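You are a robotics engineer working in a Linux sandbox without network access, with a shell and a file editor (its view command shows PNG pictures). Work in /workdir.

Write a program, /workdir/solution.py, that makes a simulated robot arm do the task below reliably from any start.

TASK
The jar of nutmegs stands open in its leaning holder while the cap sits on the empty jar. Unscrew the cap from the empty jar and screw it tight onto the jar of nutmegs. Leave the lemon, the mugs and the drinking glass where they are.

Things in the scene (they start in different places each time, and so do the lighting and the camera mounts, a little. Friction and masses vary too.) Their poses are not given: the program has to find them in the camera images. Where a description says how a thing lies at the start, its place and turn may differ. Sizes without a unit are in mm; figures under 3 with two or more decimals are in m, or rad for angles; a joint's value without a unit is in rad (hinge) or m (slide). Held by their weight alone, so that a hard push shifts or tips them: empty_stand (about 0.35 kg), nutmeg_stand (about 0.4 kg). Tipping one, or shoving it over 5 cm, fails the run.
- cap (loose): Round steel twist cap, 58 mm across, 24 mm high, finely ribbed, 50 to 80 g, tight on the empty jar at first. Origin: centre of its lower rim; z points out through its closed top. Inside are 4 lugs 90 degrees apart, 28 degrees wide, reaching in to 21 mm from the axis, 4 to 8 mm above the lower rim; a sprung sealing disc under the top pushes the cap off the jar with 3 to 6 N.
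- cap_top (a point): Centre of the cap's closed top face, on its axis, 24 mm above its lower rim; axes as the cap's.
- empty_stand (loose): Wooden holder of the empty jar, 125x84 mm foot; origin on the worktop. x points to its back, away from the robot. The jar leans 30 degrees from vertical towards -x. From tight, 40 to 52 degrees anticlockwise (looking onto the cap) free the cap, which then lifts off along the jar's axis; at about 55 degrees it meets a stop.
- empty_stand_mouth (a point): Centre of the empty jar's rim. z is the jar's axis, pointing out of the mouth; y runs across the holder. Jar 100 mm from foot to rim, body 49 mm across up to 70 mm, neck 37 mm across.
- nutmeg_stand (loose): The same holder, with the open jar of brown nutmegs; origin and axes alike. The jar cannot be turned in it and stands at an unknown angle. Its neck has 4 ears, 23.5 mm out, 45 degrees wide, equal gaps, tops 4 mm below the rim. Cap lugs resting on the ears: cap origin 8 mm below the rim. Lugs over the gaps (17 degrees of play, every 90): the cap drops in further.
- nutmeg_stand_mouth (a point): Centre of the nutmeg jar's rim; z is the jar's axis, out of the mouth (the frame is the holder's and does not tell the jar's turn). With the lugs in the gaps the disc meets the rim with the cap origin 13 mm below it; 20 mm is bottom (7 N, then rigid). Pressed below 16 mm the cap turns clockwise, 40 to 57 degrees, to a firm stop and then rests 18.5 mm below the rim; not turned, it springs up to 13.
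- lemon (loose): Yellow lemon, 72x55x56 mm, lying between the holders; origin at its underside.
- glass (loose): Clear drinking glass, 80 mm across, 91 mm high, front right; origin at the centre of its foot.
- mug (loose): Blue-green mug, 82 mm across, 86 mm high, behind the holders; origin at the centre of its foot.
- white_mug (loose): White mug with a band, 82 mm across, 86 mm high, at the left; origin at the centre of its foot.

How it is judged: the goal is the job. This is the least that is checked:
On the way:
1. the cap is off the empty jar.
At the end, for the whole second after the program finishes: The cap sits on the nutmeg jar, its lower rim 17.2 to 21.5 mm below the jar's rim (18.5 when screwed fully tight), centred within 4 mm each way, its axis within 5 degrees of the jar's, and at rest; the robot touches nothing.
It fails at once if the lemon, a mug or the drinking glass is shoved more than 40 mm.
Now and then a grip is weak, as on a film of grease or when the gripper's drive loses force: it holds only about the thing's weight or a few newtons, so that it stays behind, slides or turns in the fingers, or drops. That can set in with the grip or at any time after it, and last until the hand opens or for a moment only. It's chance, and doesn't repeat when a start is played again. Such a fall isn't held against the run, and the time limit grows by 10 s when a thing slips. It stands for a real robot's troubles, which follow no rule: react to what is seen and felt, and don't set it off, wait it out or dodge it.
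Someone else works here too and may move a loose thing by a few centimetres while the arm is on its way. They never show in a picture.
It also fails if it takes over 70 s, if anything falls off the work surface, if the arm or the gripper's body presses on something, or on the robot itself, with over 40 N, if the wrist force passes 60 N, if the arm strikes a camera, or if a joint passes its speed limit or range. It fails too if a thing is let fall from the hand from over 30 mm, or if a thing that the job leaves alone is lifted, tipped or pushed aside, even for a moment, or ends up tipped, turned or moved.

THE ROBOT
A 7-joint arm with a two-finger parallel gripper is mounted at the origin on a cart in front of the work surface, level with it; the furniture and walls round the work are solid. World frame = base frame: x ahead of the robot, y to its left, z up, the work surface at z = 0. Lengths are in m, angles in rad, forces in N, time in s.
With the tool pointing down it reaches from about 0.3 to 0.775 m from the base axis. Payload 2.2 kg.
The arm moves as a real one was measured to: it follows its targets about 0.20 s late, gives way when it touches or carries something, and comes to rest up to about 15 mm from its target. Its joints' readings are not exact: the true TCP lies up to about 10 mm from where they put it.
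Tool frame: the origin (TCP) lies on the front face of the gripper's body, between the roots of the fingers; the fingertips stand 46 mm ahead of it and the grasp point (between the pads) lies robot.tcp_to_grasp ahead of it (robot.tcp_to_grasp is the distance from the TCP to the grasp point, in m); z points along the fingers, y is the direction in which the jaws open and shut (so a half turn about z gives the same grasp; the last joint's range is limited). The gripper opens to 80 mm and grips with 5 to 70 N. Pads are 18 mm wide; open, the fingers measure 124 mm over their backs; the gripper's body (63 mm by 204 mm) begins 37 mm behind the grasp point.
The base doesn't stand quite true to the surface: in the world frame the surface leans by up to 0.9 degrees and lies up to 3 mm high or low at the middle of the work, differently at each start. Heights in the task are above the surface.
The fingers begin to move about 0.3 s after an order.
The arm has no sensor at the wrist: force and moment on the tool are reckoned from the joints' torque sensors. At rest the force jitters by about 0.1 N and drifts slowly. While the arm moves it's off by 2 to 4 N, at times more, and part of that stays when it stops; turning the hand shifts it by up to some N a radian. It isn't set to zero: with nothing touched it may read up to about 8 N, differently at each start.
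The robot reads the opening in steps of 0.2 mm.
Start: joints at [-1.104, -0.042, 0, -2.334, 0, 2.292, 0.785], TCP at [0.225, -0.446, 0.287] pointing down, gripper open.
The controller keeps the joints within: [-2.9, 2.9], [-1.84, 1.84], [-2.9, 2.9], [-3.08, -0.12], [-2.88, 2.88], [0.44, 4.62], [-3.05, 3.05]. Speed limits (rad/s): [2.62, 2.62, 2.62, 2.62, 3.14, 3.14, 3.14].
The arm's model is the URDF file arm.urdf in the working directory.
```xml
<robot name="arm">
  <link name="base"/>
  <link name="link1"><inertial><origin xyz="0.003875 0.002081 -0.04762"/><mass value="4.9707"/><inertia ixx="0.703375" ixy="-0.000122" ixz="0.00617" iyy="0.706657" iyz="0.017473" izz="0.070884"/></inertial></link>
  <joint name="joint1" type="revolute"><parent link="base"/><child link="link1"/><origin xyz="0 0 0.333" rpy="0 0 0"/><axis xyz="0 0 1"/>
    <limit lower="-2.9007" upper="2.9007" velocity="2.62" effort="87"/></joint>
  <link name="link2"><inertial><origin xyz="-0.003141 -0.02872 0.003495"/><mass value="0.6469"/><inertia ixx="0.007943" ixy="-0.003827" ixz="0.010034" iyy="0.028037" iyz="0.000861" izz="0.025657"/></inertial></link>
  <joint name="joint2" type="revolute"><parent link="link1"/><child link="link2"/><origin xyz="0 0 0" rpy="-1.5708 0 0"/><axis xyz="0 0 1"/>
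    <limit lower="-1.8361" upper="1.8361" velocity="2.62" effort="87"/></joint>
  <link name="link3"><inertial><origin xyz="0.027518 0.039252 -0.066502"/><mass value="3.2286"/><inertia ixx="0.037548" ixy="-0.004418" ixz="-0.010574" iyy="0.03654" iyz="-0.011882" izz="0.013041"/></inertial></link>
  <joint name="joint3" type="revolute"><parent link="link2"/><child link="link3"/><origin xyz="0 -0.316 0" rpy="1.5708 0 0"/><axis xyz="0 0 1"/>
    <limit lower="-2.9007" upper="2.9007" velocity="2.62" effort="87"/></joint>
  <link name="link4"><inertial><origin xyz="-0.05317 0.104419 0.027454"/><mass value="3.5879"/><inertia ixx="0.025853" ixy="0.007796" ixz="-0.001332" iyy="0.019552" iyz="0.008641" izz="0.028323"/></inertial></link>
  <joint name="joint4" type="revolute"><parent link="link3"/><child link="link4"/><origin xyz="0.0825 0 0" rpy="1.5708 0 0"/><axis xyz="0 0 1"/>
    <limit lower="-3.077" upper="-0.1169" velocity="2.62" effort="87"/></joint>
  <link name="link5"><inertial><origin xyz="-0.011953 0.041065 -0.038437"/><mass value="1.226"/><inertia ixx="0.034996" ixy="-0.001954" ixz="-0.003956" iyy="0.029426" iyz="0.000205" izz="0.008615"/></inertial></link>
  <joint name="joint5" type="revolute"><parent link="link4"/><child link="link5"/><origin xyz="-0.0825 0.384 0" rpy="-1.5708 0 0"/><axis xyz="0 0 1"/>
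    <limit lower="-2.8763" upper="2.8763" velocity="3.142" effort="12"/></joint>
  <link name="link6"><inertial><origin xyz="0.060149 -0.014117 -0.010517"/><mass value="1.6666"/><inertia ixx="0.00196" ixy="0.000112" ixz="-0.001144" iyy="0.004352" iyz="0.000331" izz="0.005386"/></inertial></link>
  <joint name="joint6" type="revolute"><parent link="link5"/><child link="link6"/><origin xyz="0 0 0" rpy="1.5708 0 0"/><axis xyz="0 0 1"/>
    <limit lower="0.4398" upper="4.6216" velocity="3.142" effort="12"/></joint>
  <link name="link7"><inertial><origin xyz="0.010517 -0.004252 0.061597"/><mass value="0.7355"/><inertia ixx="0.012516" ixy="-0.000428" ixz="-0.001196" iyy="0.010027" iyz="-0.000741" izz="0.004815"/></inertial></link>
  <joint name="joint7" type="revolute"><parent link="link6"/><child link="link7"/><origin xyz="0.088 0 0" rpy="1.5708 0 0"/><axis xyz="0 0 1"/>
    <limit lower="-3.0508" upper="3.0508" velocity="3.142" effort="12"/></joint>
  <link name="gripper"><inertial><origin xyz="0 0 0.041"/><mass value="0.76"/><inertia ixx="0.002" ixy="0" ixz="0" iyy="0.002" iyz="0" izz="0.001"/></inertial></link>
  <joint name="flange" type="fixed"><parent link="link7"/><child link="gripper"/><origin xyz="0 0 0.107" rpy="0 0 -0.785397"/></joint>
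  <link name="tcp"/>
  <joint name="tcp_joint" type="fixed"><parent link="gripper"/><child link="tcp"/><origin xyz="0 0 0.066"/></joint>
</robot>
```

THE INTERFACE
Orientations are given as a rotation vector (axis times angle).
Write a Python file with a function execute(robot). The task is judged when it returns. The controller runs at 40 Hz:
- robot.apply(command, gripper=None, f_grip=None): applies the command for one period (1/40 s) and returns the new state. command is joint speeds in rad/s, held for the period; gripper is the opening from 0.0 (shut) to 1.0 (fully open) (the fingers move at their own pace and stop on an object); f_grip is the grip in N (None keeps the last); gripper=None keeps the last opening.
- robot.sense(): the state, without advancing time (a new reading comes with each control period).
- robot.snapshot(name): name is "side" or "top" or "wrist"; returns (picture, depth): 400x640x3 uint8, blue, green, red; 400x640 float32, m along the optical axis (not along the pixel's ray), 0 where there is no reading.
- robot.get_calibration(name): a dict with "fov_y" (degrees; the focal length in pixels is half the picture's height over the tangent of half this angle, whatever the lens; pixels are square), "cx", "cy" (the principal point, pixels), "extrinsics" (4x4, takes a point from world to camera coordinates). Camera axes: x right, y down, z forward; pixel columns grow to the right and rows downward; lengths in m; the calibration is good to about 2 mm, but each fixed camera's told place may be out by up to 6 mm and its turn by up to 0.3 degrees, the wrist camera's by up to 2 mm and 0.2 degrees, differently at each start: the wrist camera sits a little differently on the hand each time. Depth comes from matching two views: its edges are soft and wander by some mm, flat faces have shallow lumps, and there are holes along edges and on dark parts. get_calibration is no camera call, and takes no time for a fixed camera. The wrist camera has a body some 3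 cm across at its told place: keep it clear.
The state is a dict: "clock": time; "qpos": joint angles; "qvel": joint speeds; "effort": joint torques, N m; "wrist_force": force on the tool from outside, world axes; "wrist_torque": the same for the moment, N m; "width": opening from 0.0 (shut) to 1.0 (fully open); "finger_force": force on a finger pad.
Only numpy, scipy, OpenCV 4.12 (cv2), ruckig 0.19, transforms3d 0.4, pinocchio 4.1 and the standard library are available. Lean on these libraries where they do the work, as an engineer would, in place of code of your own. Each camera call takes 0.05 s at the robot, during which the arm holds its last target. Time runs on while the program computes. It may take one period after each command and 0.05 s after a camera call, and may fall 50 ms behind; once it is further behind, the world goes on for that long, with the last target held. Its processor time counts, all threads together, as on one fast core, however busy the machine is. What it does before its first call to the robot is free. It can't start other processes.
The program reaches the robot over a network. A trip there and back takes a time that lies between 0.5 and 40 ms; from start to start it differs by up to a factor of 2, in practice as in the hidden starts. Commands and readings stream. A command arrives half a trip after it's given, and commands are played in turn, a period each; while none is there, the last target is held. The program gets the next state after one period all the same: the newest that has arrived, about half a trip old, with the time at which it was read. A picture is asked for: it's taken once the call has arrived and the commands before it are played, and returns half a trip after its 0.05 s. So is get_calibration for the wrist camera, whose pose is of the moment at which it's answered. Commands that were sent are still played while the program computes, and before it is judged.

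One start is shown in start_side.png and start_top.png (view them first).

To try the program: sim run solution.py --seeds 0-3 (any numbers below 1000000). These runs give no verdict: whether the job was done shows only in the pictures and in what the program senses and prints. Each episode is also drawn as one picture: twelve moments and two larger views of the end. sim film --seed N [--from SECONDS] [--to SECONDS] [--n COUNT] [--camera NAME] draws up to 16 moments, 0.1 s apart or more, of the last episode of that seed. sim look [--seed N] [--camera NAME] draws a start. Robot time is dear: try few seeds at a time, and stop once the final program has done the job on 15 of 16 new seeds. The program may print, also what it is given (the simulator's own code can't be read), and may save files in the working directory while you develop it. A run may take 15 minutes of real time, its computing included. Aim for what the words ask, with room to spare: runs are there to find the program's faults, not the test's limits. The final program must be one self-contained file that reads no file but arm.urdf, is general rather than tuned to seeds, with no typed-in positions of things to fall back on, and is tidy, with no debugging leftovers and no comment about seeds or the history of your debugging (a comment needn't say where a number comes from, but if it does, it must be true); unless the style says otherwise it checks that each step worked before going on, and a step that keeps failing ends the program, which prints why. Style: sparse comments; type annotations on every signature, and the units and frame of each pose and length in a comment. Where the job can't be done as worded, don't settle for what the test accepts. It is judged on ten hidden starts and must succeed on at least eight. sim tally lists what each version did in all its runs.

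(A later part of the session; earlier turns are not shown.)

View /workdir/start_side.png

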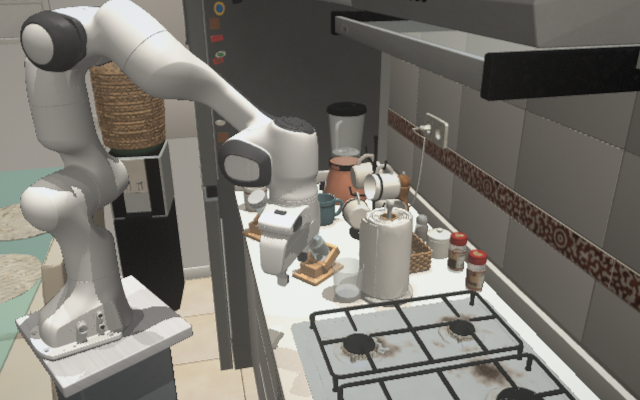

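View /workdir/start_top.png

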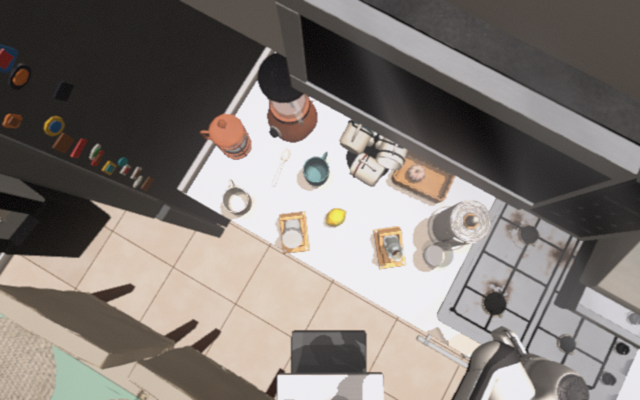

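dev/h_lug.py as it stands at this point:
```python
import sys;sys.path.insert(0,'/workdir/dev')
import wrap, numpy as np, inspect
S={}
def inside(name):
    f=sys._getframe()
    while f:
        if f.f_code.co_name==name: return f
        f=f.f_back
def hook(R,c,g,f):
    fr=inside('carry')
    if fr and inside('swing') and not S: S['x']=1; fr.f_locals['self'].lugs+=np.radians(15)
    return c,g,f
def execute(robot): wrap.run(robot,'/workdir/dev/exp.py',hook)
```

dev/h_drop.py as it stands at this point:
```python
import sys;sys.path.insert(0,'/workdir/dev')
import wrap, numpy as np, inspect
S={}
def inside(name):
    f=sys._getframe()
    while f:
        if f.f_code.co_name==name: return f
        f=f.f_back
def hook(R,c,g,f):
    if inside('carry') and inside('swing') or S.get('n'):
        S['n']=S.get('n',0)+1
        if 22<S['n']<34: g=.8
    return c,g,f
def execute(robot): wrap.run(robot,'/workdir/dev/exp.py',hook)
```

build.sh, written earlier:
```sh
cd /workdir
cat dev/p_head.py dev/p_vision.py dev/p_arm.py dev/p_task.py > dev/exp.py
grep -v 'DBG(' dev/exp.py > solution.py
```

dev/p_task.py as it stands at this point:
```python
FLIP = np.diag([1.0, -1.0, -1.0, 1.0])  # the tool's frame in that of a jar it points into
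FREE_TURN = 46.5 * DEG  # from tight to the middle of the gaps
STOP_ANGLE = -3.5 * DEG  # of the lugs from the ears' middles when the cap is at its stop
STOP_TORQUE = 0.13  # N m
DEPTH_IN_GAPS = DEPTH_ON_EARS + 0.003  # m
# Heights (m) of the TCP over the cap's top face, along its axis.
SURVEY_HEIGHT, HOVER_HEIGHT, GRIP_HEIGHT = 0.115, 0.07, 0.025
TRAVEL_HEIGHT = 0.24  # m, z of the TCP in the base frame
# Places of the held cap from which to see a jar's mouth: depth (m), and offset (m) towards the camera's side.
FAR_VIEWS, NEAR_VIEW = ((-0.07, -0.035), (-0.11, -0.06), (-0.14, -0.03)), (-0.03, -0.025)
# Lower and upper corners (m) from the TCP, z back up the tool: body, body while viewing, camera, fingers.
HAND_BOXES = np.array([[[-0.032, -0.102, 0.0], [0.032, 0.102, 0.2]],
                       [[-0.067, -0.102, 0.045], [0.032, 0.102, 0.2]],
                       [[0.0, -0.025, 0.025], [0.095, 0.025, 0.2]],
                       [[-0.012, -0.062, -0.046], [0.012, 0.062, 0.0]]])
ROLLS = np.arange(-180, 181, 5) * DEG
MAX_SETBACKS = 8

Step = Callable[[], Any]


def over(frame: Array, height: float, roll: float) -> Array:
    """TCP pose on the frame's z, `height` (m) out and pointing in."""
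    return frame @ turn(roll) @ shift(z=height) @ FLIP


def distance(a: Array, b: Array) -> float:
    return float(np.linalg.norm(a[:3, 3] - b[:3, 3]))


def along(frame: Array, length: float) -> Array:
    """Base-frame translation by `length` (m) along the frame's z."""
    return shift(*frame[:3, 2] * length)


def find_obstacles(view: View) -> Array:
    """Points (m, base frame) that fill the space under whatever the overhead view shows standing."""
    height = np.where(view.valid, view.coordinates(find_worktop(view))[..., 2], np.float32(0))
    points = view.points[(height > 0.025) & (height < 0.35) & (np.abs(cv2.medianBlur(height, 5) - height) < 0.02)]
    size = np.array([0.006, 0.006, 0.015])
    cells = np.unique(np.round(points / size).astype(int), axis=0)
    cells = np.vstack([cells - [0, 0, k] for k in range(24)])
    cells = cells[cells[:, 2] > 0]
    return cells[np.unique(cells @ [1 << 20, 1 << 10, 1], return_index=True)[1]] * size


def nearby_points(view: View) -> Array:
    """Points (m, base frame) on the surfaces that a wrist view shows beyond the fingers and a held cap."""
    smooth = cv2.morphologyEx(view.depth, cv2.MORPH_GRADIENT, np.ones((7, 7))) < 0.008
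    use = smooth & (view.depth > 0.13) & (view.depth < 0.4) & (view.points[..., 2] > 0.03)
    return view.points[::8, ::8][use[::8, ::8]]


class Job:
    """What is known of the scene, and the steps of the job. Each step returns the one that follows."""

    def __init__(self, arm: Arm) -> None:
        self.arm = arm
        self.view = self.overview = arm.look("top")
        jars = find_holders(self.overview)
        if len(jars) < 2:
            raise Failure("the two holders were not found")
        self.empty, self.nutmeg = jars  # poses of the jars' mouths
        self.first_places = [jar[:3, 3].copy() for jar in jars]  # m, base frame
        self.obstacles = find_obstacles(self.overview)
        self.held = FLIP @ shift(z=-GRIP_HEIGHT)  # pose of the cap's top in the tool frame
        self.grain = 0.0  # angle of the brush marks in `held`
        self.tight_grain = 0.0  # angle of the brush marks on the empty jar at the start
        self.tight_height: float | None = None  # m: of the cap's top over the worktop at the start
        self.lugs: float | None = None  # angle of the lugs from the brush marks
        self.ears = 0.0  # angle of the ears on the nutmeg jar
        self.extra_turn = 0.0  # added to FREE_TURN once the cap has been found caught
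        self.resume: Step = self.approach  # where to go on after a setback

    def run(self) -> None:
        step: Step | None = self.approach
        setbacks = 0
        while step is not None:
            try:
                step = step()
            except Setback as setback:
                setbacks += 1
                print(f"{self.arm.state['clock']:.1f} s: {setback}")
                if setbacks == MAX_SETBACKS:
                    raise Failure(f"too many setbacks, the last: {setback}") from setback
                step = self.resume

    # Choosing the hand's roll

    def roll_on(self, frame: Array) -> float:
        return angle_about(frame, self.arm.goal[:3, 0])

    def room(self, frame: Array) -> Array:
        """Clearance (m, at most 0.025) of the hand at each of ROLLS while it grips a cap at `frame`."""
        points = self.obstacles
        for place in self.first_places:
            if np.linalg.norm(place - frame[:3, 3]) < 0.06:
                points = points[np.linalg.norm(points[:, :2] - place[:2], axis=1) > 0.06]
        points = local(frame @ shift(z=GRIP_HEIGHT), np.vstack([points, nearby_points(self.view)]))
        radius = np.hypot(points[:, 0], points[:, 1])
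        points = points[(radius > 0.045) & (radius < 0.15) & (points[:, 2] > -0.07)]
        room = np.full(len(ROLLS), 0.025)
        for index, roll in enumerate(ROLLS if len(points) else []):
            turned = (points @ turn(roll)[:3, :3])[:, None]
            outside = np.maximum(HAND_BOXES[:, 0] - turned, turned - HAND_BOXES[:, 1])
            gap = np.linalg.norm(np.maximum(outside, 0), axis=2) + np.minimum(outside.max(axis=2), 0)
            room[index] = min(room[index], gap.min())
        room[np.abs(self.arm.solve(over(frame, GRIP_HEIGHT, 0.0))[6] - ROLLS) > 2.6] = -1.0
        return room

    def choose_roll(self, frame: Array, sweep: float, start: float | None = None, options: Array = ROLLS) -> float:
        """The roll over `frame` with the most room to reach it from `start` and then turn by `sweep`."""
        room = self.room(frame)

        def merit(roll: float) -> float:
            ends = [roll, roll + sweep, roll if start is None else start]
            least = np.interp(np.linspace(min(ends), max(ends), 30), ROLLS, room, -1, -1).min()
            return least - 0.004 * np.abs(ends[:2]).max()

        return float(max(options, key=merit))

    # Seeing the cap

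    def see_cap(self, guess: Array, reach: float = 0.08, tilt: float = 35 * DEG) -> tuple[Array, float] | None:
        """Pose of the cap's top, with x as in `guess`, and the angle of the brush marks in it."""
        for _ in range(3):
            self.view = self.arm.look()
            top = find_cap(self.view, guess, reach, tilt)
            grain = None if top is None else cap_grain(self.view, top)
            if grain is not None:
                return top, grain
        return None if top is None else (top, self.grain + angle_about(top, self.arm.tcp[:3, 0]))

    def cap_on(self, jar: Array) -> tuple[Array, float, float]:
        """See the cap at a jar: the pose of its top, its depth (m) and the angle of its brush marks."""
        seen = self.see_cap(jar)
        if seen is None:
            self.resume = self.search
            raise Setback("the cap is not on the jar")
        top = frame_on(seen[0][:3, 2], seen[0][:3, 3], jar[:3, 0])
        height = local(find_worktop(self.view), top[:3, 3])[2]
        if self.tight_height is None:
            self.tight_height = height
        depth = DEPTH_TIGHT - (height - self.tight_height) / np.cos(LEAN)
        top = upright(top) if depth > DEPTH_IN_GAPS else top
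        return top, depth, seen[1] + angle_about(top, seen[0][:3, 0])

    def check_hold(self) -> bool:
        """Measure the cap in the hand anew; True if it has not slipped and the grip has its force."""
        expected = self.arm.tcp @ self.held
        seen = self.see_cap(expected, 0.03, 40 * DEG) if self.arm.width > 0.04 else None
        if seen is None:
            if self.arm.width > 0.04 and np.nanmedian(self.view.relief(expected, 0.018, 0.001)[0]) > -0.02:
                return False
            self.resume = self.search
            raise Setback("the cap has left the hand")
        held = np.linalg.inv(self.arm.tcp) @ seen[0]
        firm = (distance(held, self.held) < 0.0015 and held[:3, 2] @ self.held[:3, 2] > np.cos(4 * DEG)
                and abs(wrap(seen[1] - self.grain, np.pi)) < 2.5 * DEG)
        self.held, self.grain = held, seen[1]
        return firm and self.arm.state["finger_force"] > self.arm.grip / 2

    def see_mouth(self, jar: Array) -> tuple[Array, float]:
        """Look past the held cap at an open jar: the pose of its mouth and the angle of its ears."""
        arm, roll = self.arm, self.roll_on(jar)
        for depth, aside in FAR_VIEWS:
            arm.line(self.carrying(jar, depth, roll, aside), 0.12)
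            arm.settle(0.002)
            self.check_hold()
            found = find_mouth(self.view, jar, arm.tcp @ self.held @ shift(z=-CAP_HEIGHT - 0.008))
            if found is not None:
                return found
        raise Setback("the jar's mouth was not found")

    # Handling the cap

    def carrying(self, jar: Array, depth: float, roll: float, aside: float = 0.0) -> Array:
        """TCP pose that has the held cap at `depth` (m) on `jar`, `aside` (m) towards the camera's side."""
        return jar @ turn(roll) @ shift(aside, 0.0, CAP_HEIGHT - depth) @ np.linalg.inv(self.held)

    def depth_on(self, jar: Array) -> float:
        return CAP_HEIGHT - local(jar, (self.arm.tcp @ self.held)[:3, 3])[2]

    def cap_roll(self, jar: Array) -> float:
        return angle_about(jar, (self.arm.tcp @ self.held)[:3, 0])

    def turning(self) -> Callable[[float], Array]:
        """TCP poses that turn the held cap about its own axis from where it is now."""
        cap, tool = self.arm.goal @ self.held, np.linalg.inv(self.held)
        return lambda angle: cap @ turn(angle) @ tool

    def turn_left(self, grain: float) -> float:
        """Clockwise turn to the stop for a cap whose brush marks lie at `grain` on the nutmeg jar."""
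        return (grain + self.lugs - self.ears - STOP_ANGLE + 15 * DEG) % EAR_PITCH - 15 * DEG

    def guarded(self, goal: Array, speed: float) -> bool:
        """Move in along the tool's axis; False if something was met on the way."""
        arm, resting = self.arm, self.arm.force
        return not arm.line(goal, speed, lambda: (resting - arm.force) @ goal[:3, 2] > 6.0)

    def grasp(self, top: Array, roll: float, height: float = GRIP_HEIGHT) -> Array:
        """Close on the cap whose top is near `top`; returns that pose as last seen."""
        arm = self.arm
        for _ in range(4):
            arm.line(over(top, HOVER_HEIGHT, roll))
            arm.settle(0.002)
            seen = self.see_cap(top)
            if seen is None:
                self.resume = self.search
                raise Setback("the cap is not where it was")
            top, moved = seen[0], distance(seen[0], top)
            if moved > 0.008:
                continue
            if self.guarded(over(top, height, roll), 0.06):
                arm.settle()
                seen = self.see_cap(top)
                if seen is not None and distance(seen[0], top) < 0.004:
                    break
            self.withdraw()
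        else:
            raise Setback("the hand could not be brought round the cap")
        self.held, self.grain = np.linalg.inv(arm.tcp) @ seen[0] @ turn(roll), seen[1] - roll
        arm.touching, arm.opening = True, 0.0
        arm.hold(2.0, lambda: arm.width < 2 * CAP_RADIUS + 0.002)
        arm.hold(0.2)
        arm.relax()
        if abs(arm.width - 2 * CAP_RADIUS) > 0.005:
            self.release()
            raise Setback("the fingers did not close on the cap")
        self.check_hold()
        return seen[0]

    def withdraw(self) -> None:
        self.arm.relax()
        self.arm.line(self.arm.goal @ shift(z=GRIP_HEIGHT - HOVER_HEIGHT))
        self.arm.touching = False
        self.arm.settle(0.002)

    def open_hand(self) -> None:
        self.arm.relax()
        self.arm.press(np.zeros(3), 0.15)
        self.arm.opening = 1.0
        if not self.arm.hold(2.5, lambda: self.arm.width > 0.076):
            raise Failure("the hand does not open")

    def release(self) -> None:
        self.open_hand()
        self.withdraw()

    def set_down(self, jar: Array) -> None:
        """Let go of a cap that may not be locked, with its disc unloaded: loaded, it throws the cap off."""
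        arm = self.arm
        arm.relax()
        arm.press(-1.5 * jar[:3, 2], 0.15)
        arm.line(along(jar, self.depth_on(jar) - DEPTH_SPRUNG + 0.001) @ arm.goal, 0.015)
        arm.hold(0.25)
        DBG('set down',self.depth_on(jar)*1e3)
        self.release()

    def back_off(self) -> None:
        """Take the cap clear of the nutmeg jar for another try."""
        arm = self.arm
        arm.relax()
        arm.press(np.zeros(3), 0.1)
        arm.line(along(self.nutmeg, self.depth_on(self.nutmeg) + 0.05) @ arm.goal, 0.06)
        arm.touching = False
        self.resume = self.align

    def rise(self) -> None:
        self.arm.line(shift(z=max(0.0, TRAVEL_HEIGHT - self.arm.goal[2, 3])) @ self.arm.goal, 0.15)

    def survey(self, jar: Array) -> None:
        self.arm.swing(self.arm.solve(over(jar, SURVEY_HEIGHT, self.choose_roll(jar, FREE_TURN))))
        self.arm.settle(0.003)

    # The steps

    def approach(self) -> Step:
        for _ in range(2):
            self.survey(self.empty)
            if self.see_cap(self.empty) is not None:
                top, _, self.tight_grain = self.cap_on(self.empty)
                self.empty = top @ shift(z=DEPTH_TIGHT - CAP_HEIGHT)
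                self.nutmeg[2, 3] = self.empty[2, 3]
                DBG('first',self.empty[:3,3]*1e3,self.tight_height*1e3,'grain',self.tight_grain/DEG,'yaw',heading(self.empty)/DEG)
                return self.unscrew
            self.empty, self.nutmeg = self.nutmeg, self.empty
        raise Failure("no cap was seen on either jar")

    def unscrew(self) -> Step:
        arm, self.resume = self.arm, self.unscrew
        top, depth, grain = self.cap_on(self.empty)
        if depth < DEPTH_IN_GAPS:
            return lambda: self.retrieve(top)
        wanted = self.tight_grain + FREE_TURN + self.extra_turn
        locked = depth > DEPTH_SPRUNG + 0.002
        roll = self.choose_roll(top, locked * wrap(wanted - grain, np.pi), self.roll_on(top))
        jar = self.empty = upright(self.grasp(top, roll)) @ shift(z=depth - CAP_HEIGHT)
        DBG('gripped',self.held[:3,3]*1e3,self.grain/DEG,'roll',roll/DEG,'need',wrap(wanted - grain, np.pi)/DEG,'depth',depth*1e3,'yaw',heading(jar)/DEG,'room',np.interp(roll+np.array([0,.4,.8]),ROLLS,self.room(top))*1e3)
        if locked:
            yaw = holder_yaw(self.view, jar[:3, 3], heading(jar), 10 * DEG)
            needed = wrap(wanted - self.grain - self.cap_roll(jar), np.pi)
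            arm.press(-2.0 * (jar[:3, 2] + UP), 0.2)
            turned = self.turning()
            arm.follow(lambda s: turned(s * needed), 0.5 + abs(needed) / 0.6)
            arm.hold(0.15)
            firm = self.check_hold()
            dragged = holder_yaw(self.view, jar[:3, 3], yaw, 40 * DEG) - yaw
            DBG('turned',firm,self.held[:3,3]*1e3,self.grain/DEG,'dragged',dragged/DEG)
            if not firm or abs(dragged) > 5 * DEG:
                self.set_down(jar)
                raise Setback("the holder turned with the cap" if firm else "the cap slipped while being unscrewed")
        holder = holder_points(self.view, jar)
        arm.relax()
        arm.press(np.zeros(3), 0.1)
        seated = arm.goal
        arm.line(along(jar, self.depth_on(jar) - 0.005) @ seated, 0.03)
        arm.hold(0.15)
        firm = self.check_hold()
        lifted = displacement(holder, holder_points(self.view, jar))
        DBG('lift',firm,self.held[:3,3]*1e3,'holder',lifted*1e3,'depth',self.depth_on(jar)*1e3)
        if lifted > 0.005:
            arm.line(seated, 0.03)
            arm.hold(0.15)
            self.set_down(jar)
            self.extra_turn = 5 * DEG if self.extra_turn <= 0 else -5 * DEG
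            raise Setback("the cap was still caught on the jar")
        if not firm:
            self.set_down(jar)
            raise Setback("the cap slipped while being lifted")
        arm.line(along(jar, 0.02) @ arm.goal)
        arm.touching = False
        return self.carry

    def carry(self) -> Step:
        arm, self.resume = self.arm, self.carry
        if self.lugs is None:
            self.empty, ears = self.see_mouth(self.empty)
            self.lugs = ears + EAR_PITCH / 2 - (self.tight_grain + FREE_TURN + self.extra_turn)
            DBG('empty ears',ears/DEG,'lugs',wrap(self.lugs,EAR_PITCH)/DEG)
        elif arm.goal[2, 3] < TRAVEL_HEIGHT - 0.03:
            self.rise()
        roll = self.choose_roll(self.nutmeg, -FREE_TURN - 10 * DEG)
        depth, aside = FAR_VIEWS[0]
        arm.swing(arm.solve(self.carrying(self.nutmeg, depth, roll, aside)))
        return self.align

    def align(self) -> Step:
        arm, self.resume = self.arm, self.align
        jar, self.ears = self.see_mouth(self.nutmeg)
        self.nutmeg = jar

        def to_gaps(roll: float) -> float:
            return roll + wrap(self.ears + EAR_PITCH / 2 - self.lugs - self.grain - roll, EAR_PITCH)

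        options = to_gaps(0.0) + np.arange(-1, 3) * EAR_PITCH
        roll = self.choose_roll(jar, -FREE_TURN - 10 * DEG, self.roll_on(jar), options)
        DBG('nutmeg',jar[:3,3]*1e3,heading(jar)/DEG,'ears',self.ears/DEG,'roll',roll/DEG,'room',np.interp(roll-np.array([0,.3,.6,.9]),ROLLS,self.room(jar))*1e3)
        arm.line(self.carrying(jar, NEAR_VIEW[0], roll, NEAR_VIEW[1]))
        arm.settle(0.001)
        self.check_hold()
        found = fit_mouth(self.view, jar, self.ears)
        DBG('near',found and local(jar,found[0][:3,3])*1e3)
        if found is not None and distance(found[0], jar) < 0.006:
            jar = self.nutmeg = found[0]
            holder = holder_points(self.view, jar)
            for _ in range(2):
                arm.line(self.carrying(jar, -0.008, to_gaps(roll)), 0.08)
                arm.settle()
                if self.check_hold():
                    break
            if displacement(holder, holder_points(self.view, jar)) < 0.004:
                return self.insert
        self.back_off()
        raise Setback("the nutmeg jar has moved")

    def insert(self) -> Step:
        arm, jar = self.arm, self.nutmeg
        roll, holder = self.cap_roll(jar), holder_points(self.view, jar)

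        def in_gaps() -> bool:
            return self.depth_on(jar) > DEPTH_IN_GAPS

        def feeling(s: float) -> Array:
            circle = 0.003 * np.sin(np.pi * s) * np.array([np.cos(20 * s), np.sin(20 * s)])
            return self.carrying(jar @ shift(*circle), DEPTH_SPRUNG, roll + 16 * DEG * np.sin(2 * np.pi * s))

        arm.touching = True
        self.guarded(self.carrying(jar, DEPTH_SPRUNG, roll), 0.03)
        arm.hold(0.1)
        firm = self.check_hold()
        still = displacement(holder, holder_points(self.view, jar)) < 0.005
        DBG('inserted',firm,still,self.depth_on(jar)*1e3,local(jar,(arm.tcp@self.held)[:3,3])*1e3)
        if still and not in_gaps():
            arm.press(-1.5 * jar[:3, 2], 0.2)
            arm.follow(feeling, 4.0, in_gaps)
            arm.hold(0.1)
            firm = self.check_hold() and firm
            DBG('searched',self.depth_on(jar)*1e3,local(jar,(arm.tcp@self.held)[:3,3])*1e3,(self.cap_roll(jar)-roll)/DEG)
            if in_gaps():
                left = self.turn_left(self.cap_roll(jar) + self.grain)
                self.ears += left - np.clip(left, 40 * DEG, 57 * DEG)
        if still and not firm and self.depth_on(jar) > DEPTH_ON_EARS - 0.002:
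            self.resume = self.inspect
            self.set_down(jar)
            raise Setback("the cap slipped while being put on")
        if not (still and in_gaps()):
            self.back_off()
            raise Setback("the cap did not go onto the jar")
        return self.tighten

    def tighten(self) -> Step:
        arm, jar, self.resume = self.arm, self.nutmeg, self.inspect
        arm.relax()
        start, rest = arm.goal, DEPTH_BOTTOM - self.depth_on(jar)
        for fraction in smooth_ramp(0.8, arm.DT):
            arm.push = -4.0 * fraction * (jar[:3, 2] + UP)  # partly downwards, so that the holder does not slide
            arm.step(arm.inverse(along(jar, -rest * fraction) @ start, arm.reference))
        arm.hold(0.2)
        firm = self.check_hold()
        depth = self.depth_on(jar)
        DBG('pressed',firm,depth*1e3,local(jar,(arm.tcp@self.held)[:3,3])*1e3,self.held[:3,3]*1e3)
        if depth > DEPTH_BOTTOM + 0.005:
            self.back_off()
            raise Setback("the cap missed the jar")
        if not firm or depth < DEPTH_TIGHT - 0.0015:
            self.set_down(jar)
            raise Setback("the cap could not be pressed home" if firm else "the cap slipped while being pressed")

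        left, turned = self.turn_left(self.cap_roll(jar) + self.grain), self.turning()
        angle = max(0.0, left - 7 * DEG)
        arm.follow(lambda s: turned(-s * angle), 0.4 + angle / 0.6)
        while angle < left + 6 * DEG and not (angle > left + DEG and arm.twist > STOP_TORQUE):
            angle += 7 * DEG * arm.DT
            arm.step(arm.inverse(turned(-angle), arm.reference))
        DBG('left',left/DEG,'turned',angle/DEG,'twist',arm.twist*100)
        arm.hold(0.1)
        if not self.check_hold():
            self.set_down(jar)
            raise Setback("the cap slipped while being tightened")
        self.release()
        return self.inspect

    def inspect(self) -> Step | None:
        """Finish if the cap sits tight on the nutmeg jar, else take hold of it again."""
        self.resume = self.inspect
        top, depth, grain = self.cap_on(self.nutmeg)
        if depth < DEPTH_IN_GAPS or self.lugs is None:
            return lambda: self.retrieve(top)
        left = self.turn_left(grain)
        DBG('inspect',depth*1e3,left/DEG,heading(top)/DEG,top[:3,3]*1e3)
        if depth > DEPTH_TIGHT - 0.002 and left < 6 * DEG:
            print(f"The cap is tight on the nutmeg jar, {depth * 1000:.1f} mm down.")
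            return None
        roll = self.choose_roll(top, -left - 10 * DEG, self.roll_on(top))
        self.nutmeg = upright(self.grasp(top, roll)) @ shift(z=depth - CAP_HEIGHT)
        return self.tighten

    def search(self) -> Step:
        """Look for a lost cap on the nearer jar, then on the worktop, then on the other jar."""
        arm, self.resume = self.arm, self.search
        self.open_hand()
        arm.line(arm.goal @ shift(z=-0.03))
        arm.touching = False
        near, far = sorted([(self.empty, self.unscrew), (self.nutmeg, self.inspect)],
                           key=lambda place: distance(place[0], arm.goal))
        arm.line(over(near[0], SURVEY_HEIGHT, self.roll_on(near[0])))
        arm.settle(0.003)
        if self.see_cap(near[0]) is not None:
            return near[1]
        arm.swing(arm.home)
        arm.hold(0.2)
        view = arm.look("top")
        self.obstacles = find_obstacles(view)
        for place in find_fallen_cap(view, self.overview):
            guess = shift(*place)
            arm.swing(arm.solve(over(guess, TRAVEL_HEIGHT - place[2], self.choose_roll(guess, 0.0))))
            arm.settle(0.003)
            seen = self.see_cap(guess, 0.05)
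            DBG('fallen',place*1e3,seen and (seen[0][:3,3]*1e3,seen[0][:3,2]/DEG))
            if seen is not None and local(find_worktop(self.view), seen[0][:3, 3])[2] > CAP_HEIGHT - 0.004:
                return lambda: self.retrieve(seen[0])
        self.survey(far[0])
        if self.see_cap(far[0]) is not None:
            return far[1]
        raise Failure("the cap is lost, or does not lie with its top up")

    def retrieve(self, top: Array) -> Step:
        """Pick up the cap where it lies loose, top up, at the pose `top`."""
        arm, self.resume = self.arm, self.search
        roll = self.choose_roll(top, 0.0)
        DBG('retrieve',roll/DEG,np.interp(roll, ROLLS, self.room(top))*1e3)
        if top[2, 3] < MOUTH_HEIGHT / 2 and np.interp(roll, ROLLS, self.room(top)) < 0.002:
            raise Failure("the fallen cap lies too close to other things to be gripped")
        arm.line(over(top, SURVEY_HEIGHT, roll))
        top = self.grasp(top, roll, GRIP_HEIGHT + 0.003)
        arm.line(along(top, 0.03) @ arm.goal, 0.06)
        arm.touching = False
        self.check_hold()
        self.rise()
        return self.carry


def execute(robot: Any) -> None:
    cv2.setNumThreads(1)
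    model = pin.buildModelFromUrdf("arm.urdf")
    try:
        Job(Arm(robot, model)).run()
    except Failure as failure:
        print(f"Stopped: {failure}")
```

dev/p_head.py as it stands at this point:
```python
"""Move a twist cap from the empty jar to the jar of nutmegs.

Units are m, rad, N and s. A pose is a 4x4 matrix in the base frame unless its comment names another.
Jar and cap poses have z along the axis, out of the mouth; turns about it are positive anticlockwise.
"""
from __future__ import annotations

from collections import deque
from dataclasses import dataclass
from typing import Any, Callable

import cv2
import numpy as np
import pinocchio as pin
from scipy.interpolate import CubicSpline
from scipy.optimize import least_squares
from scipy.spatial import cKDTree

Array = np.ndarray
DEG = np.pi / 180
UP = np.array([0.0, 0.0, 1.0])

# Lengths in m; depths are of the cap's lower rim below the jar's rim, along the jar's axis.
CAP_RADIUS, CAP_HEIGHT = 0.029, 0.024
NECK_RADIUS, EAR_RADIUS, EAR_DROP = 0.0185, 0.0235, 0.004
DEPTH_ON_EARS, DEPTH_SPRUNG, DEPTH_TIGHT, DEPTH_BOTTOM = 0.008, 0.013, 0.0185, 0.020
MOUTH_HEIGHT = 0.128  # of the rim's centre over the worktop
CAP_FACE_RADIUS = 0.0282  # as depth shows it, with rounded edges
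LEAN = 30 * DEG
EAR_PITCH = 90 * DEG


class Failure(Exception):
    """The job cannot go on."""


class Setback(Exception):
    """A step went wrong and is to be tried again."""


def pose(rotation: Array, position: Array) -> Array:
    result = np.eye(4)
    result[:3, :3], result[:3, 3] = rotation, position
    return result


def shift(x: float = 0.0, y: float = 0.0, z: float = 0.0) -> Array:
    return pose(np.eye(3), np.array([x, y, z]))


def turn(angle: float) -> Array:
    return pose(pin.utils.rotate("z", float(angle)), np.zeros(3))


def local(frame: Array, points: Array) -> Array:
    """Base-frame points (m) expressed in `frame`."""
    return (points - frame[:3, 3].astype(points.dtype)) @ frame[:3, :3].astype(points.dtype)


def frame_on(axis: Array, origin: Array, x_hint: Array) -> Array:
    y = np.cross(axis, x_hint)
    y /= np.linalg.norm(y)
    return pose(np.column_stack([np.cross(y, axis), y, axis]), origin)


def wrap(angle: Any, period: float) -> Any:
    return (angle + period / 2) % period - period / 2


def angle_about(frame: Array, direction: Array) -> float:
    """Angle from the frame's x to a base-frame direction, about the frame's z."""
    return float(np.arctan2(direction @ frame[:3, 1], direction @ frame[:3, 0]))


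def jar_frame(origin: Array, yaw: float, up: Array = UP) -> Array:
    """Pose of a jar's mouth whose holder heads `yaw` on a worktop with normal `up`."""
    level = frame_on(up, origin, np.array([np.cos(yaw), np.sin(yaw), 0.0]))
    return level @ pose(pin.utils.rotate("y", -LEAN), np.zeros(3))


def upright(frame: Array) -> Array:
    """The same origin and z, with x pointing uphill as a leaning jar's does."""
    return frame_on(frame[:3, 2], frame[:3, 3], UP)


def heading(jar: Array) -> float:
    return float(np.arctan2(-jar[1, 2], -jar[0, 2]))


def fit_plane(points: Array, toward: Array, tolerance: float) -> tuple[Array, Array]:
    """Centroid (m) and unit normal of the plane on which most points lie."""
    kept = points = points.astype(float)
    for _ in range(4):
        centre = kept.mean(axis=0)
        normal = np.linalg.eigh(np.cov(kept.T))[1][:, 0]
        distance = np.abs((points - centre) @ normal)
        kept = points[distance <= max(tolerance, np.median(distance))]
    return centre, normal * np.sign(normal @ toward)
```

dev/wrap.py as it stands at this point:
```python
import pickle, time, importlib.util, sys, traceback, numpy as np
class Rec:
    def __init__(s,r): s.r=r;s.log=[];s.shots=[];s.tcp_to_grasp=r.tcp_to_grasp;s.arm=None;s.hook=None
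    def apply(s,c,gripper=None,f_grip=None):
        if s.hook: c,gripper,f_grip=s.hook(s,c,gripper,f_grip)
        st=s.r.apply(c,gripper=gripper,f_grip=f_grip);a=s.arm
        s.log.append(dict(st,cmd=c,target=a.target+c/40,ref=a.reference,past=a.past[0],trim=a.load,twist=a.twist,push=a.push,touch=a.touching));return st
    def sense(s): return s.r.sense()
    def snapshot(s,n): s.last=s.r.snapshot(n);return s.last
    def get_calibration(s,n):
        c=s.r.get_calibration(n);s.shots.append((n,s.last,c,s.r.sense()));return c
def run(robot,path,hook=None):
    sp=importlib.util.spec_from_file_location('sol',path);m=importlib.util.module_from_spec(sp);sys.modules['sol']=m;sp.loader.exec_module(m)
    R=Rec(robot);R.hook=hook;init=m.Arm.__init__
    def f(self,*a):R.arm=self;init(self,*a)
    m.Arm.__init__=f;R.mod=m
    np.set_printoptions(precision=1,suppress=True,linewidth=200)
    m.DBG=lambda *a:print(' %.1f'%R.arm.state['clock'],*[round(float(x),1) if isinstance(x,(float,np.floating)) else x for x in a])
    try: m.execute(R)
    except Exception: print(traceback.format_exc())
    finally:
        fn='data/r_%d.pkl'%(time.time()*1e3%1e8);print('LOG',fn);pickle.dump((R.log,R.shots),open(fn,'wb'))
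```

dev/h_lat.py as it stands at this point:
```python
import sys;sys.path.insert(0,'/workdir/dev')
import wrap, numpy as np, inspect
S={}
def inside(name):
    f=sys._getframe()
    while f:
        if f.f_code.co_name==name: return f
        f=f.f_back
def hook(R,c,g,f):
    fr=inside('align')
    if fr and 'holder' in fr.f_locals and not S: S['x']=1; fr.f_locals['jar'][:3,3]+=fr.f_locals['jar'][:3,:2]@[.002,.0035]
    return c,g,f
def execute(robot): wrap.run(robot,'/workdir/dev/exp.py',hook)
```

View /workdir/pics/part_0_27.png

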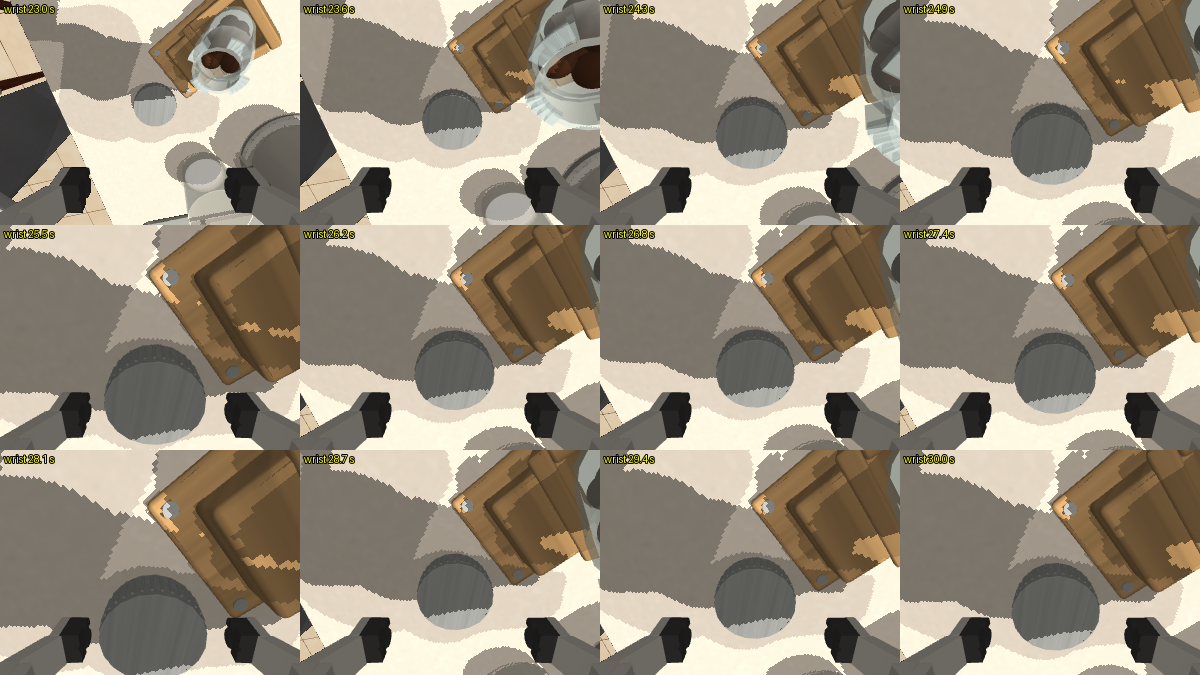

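```bash
cd /workdir; python3 - <<'E'
s=open('dev/p_task.py').read()
a=s.index("        setbacks = 0"); b=s.index("    # Choosing the hand")
s=s[:a]+'''        tries: Counter[Step] = Counter()
        while step is not None:
            tries[step] += 1
            if tries[step] > MAX_TRIES:
                raise Failure(f"the step '{step.__name__}' keeps failing")
            try:
                step = step()
            except Setback as setback:
                print(f"{self.arm.state['clock']:.1f} s: {setback}")
                step = self.resume

'''+s[b:]
s=s.replace("MAX_SETBACKS = 8","MAX_TRIES = 5")
s=s.replace("            return lambda: self.retrieve(top)","            self.loose = top\n            return self.retrieve")
s=s.replace('''                return lambda: self.retrieve(seen[0])
''','''                self.loose = seen[0]
                self.obstacles = self.obstacles + (self.loose[:3, 3] - place) * [1, 1, 0]
                return self.retrieve
''')
s=s.replace('''        self.resume: Step''','''        self.loose = np.eye(4)  # pose of the top of a cap that is to be picked up again
        self.resume: Step''')
a=s.index("    def retrieve"); b=s.index("        arm.line(along(top, 0.03)")
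s=s[:a]+'''    def retrieve(self) -> Step:
        """Pick up the cap where it lies loose with its top up."""
        arm, top, self.resume = self.arm, self.loose, self.search
        roll = self.choose_roll(top, 0.0)
        DBG('retrieve',roll/DEG,np.interp(roll, ROLLS, self.room(top))*1e3)
        if top[2, 3] < MOUTH_HEIGHT / 2 and np.interp(roll, ROLLS, self.room(top)) < 0.0:
            raise Failure("the fallen cap lies too close to other things to be gripped")
        arm.line(over(top, max(SURVEY_HEIGHT, local(top, arm.goal[:3, 3])[2]), roll))
        top = self.grasp(top, roll, GRIP_HEIGHT + 0.003)
'''+s[b:]
s=s.replace('''                left = self.turn_left(self.cap_roll(jar) + self.grain)
                self.ears += left - np.clip(left, 40 * DEG, 57 * DEG)
''','''                self.ears += self.turn_left(self.cap_roll(jar) + self.grain) - (EAR_PITCH / 2 - STOP_ANGLE)
''')
s=s.replace('''        angle = max(0.0, left - 7 * DEG)
''','''        yaw = holder_yaw(self.view, jar[:3, 3], heading(jar), 10 * DEG)
        angle = max(0.0, left - 7 * DEG)
''').replace("while angle < left + 6 * DEG and","while angle < left + 10 * DEG and")
s=s.replace('''            raise Setback("the cap slipped while being tightened")
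''','''            raise Setback("the cap slipped while being tightened")
        dragged = holder_yaw(self.view, jar[:3, 3], yaw, 20 * DEG) - yaw
        DBG('dragged',dragged/DEG,'left',self.turn_left(self.cap_roll(jar) + self.grain - dragged * np.cos(LEAN))/DEG)
        if dragged < -4 * DEG:  # the holder went round with the cap, so this is where the stop is
            self.ears += self.turn_left(self.cap_roll(jar) + self.grain - dragged * np.cos(LEAN))
''')
open('dev/p_task.py','w').write(s)
E
sed -i 's/from collections import deque/from collections import Counter, deque/; /^from dataclasses/d' dev/p_head.py
sed -i 's/(R.log,R.shots)/(R.log,R.shots[:1]+R.shots[1:][-28:])/' dev/wrap.py; rm data/r_24119859.pkl data/r_24324521.pkl; sh dev/build.sh
sed -i "s/fr=inside('align')/fr=inside('align') if inside('settle') else None/; s/if fr and 'holder' in fr.f_locals and not S: S\['x'\]=1;/if fr and 'holder' in fr.f_locals and not S: S['x']=1; a=R.arm; d=fr.f_locals['jar'][:3,:2]@[.002,.004]; T=a.goal; T[:3,3]+=d; a.reference=a.inverse(T,a.reference);/; s/@\[.002,.0035\]/@[.002,.004]/" dev/h_lat.py
sim run dev/h_lug.py --seeds 22-22 | grep -v drawn; sim run dev/h_lat.py --seeds 23-23 | grep -v drawn;  sim run dev/h_drop.py --seeds 27-27
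```

```text
seed 22: ran (25.7 s, 0.7 s of it while the program computed)
  peaks (forces smoothed over 0.04 s; joint_speed as a share of its limit): {'wrist_N': 9.47, 'joint_speed': 0.59}
  printed:
     3.2 first [615.8  83.8 130.6] 132.6 grain 3.8 yaw -13.7
     6.4 gripped [-0.2  0.5 25.1] 28.5 roll -25.0 need 47.0 depth 18.8 yaw -13.5 room [25. 25. 25.]
     8.8 turned True [-0.2  0.3 25. ] 28.5 dragged 0.0
     9.9 lift True [-0.2  0.4 25.1] holder 2.3 depth 6.1
     11.5 empty ears -20.3 lugs -25.6
     13.6 nutmeg [ 492.2 -109.8  128.3] 3.0 ears -35.1 roll -8.0 room [25. 25. 25. 25.]
     14.9 near [-0.1  0.7  0.3]
     17.0 inserted True True 8.9 [ 0.9 -1.5 15.1]
     18.5 searched 12.9 [ 1.2 -0.3 11.1] 12.7
     19.6 pressed True 20.7 [1.3 0.2 3.3] [-0.1  0.3 25. ]
     22.4 left 48.5 turned 49.5 twist 17.5
     22.5 dragged -3.0 left 2.3
     24.3 inspect 19.0 3.5 -1.0 [ 491.4 -109.   133.9]
    The cap is tight on the nutmeg jar, 19.0 mm down.
    LOG data/r_24456699.pkl
1 run
seed 23: ran (23.63 s, 0.77 s of it while the program computed)
  peaks (forces smoothed over 0.04 s; joint_speed as a share of its limit): {'wrist_N': 8.25, 'joint_speed': 0.61}; upsets: ['nutmeg_stand was moved 27 mm at 2.1 s']
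  printed:
     3.1 first [618.3 -42.2 135.9] 132.1 grain 3.1 yaw -2.5
     6.2 gripped [ 0.5  0.5 25. ] 28.5 roll -25.0 need 46.2 depth 18.2 yaw -2.5 room [25. 25. 25.]
     8.6 turned True [ 0.6  0.3 24.9] 28.5 dragged 0.0
     9.7 lift True [ 0.6  0.3 25. ] holder 2.2 depth 6.0
     11.3 empty ears -19.8 lugs -24.4
     12.7 nutmeg [635.  123.8 134.4] -12.6 ears -23.7 roll 16.8 room [25. 25. 25. 25.]
     14.1 near [0.2 0.6 0.7]
     16.5 inserted True True 13.2 [-0.7 -1.4 10.8]
     17.5 pressed True 20.4 [-1.  -1.2  3.6] [ 0.5  0.4 24.9]
     20.3 left 48.6 turned 49.6 twist 19.6
     20.5 dragged -1.0 left 0.3
     22.3 inspect 18.6 0.8 -14.2 [634.8 125.6 140.4]
    The cap is tight on the nutmeg jar, 18.6 mm down.
    LOG data/r_24501327.pkl
1 run
seed 27: ran (27.3 s, 0.34 s of it while the program computed)
  peaks (forces smoothed over 0.04 s; joint_speed as a share of its limit): {'wrist_N': 4.81, 'joint_speed': 0.62}; upsets: ['nutmeg_stand was moved 32 mm at 1.9 s']
  printed:
     3.4 first [682.6  57.6 135.8] 132.4 grain 0.2 yaw -33.2
     6.6 gripped [-0.1  1.4 24.8] 25.5 roll -25.0 need 46.8 depth 18.4 yaw -33.1 room [25. 25. 25.]
     9.0 turned True [-0.2  1.3 24.8] 25.1 dragged 0.0
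     10.1 lift True [-0.1  1.4 24.8] holder 1.6 depth 6.3
     11.7 empty ears -22.6 lugs -24.3
    13.6 s: the cap has left the hand
     23.4 fallen [ 414.  -139.1   34.7] None
    Stopped: the cap is lost, or does not lie with its top up
    LOG data/r_24545499.pkl
seed 27 drawn, picture: /workdir/pics/film_49_27.png
1 run
```

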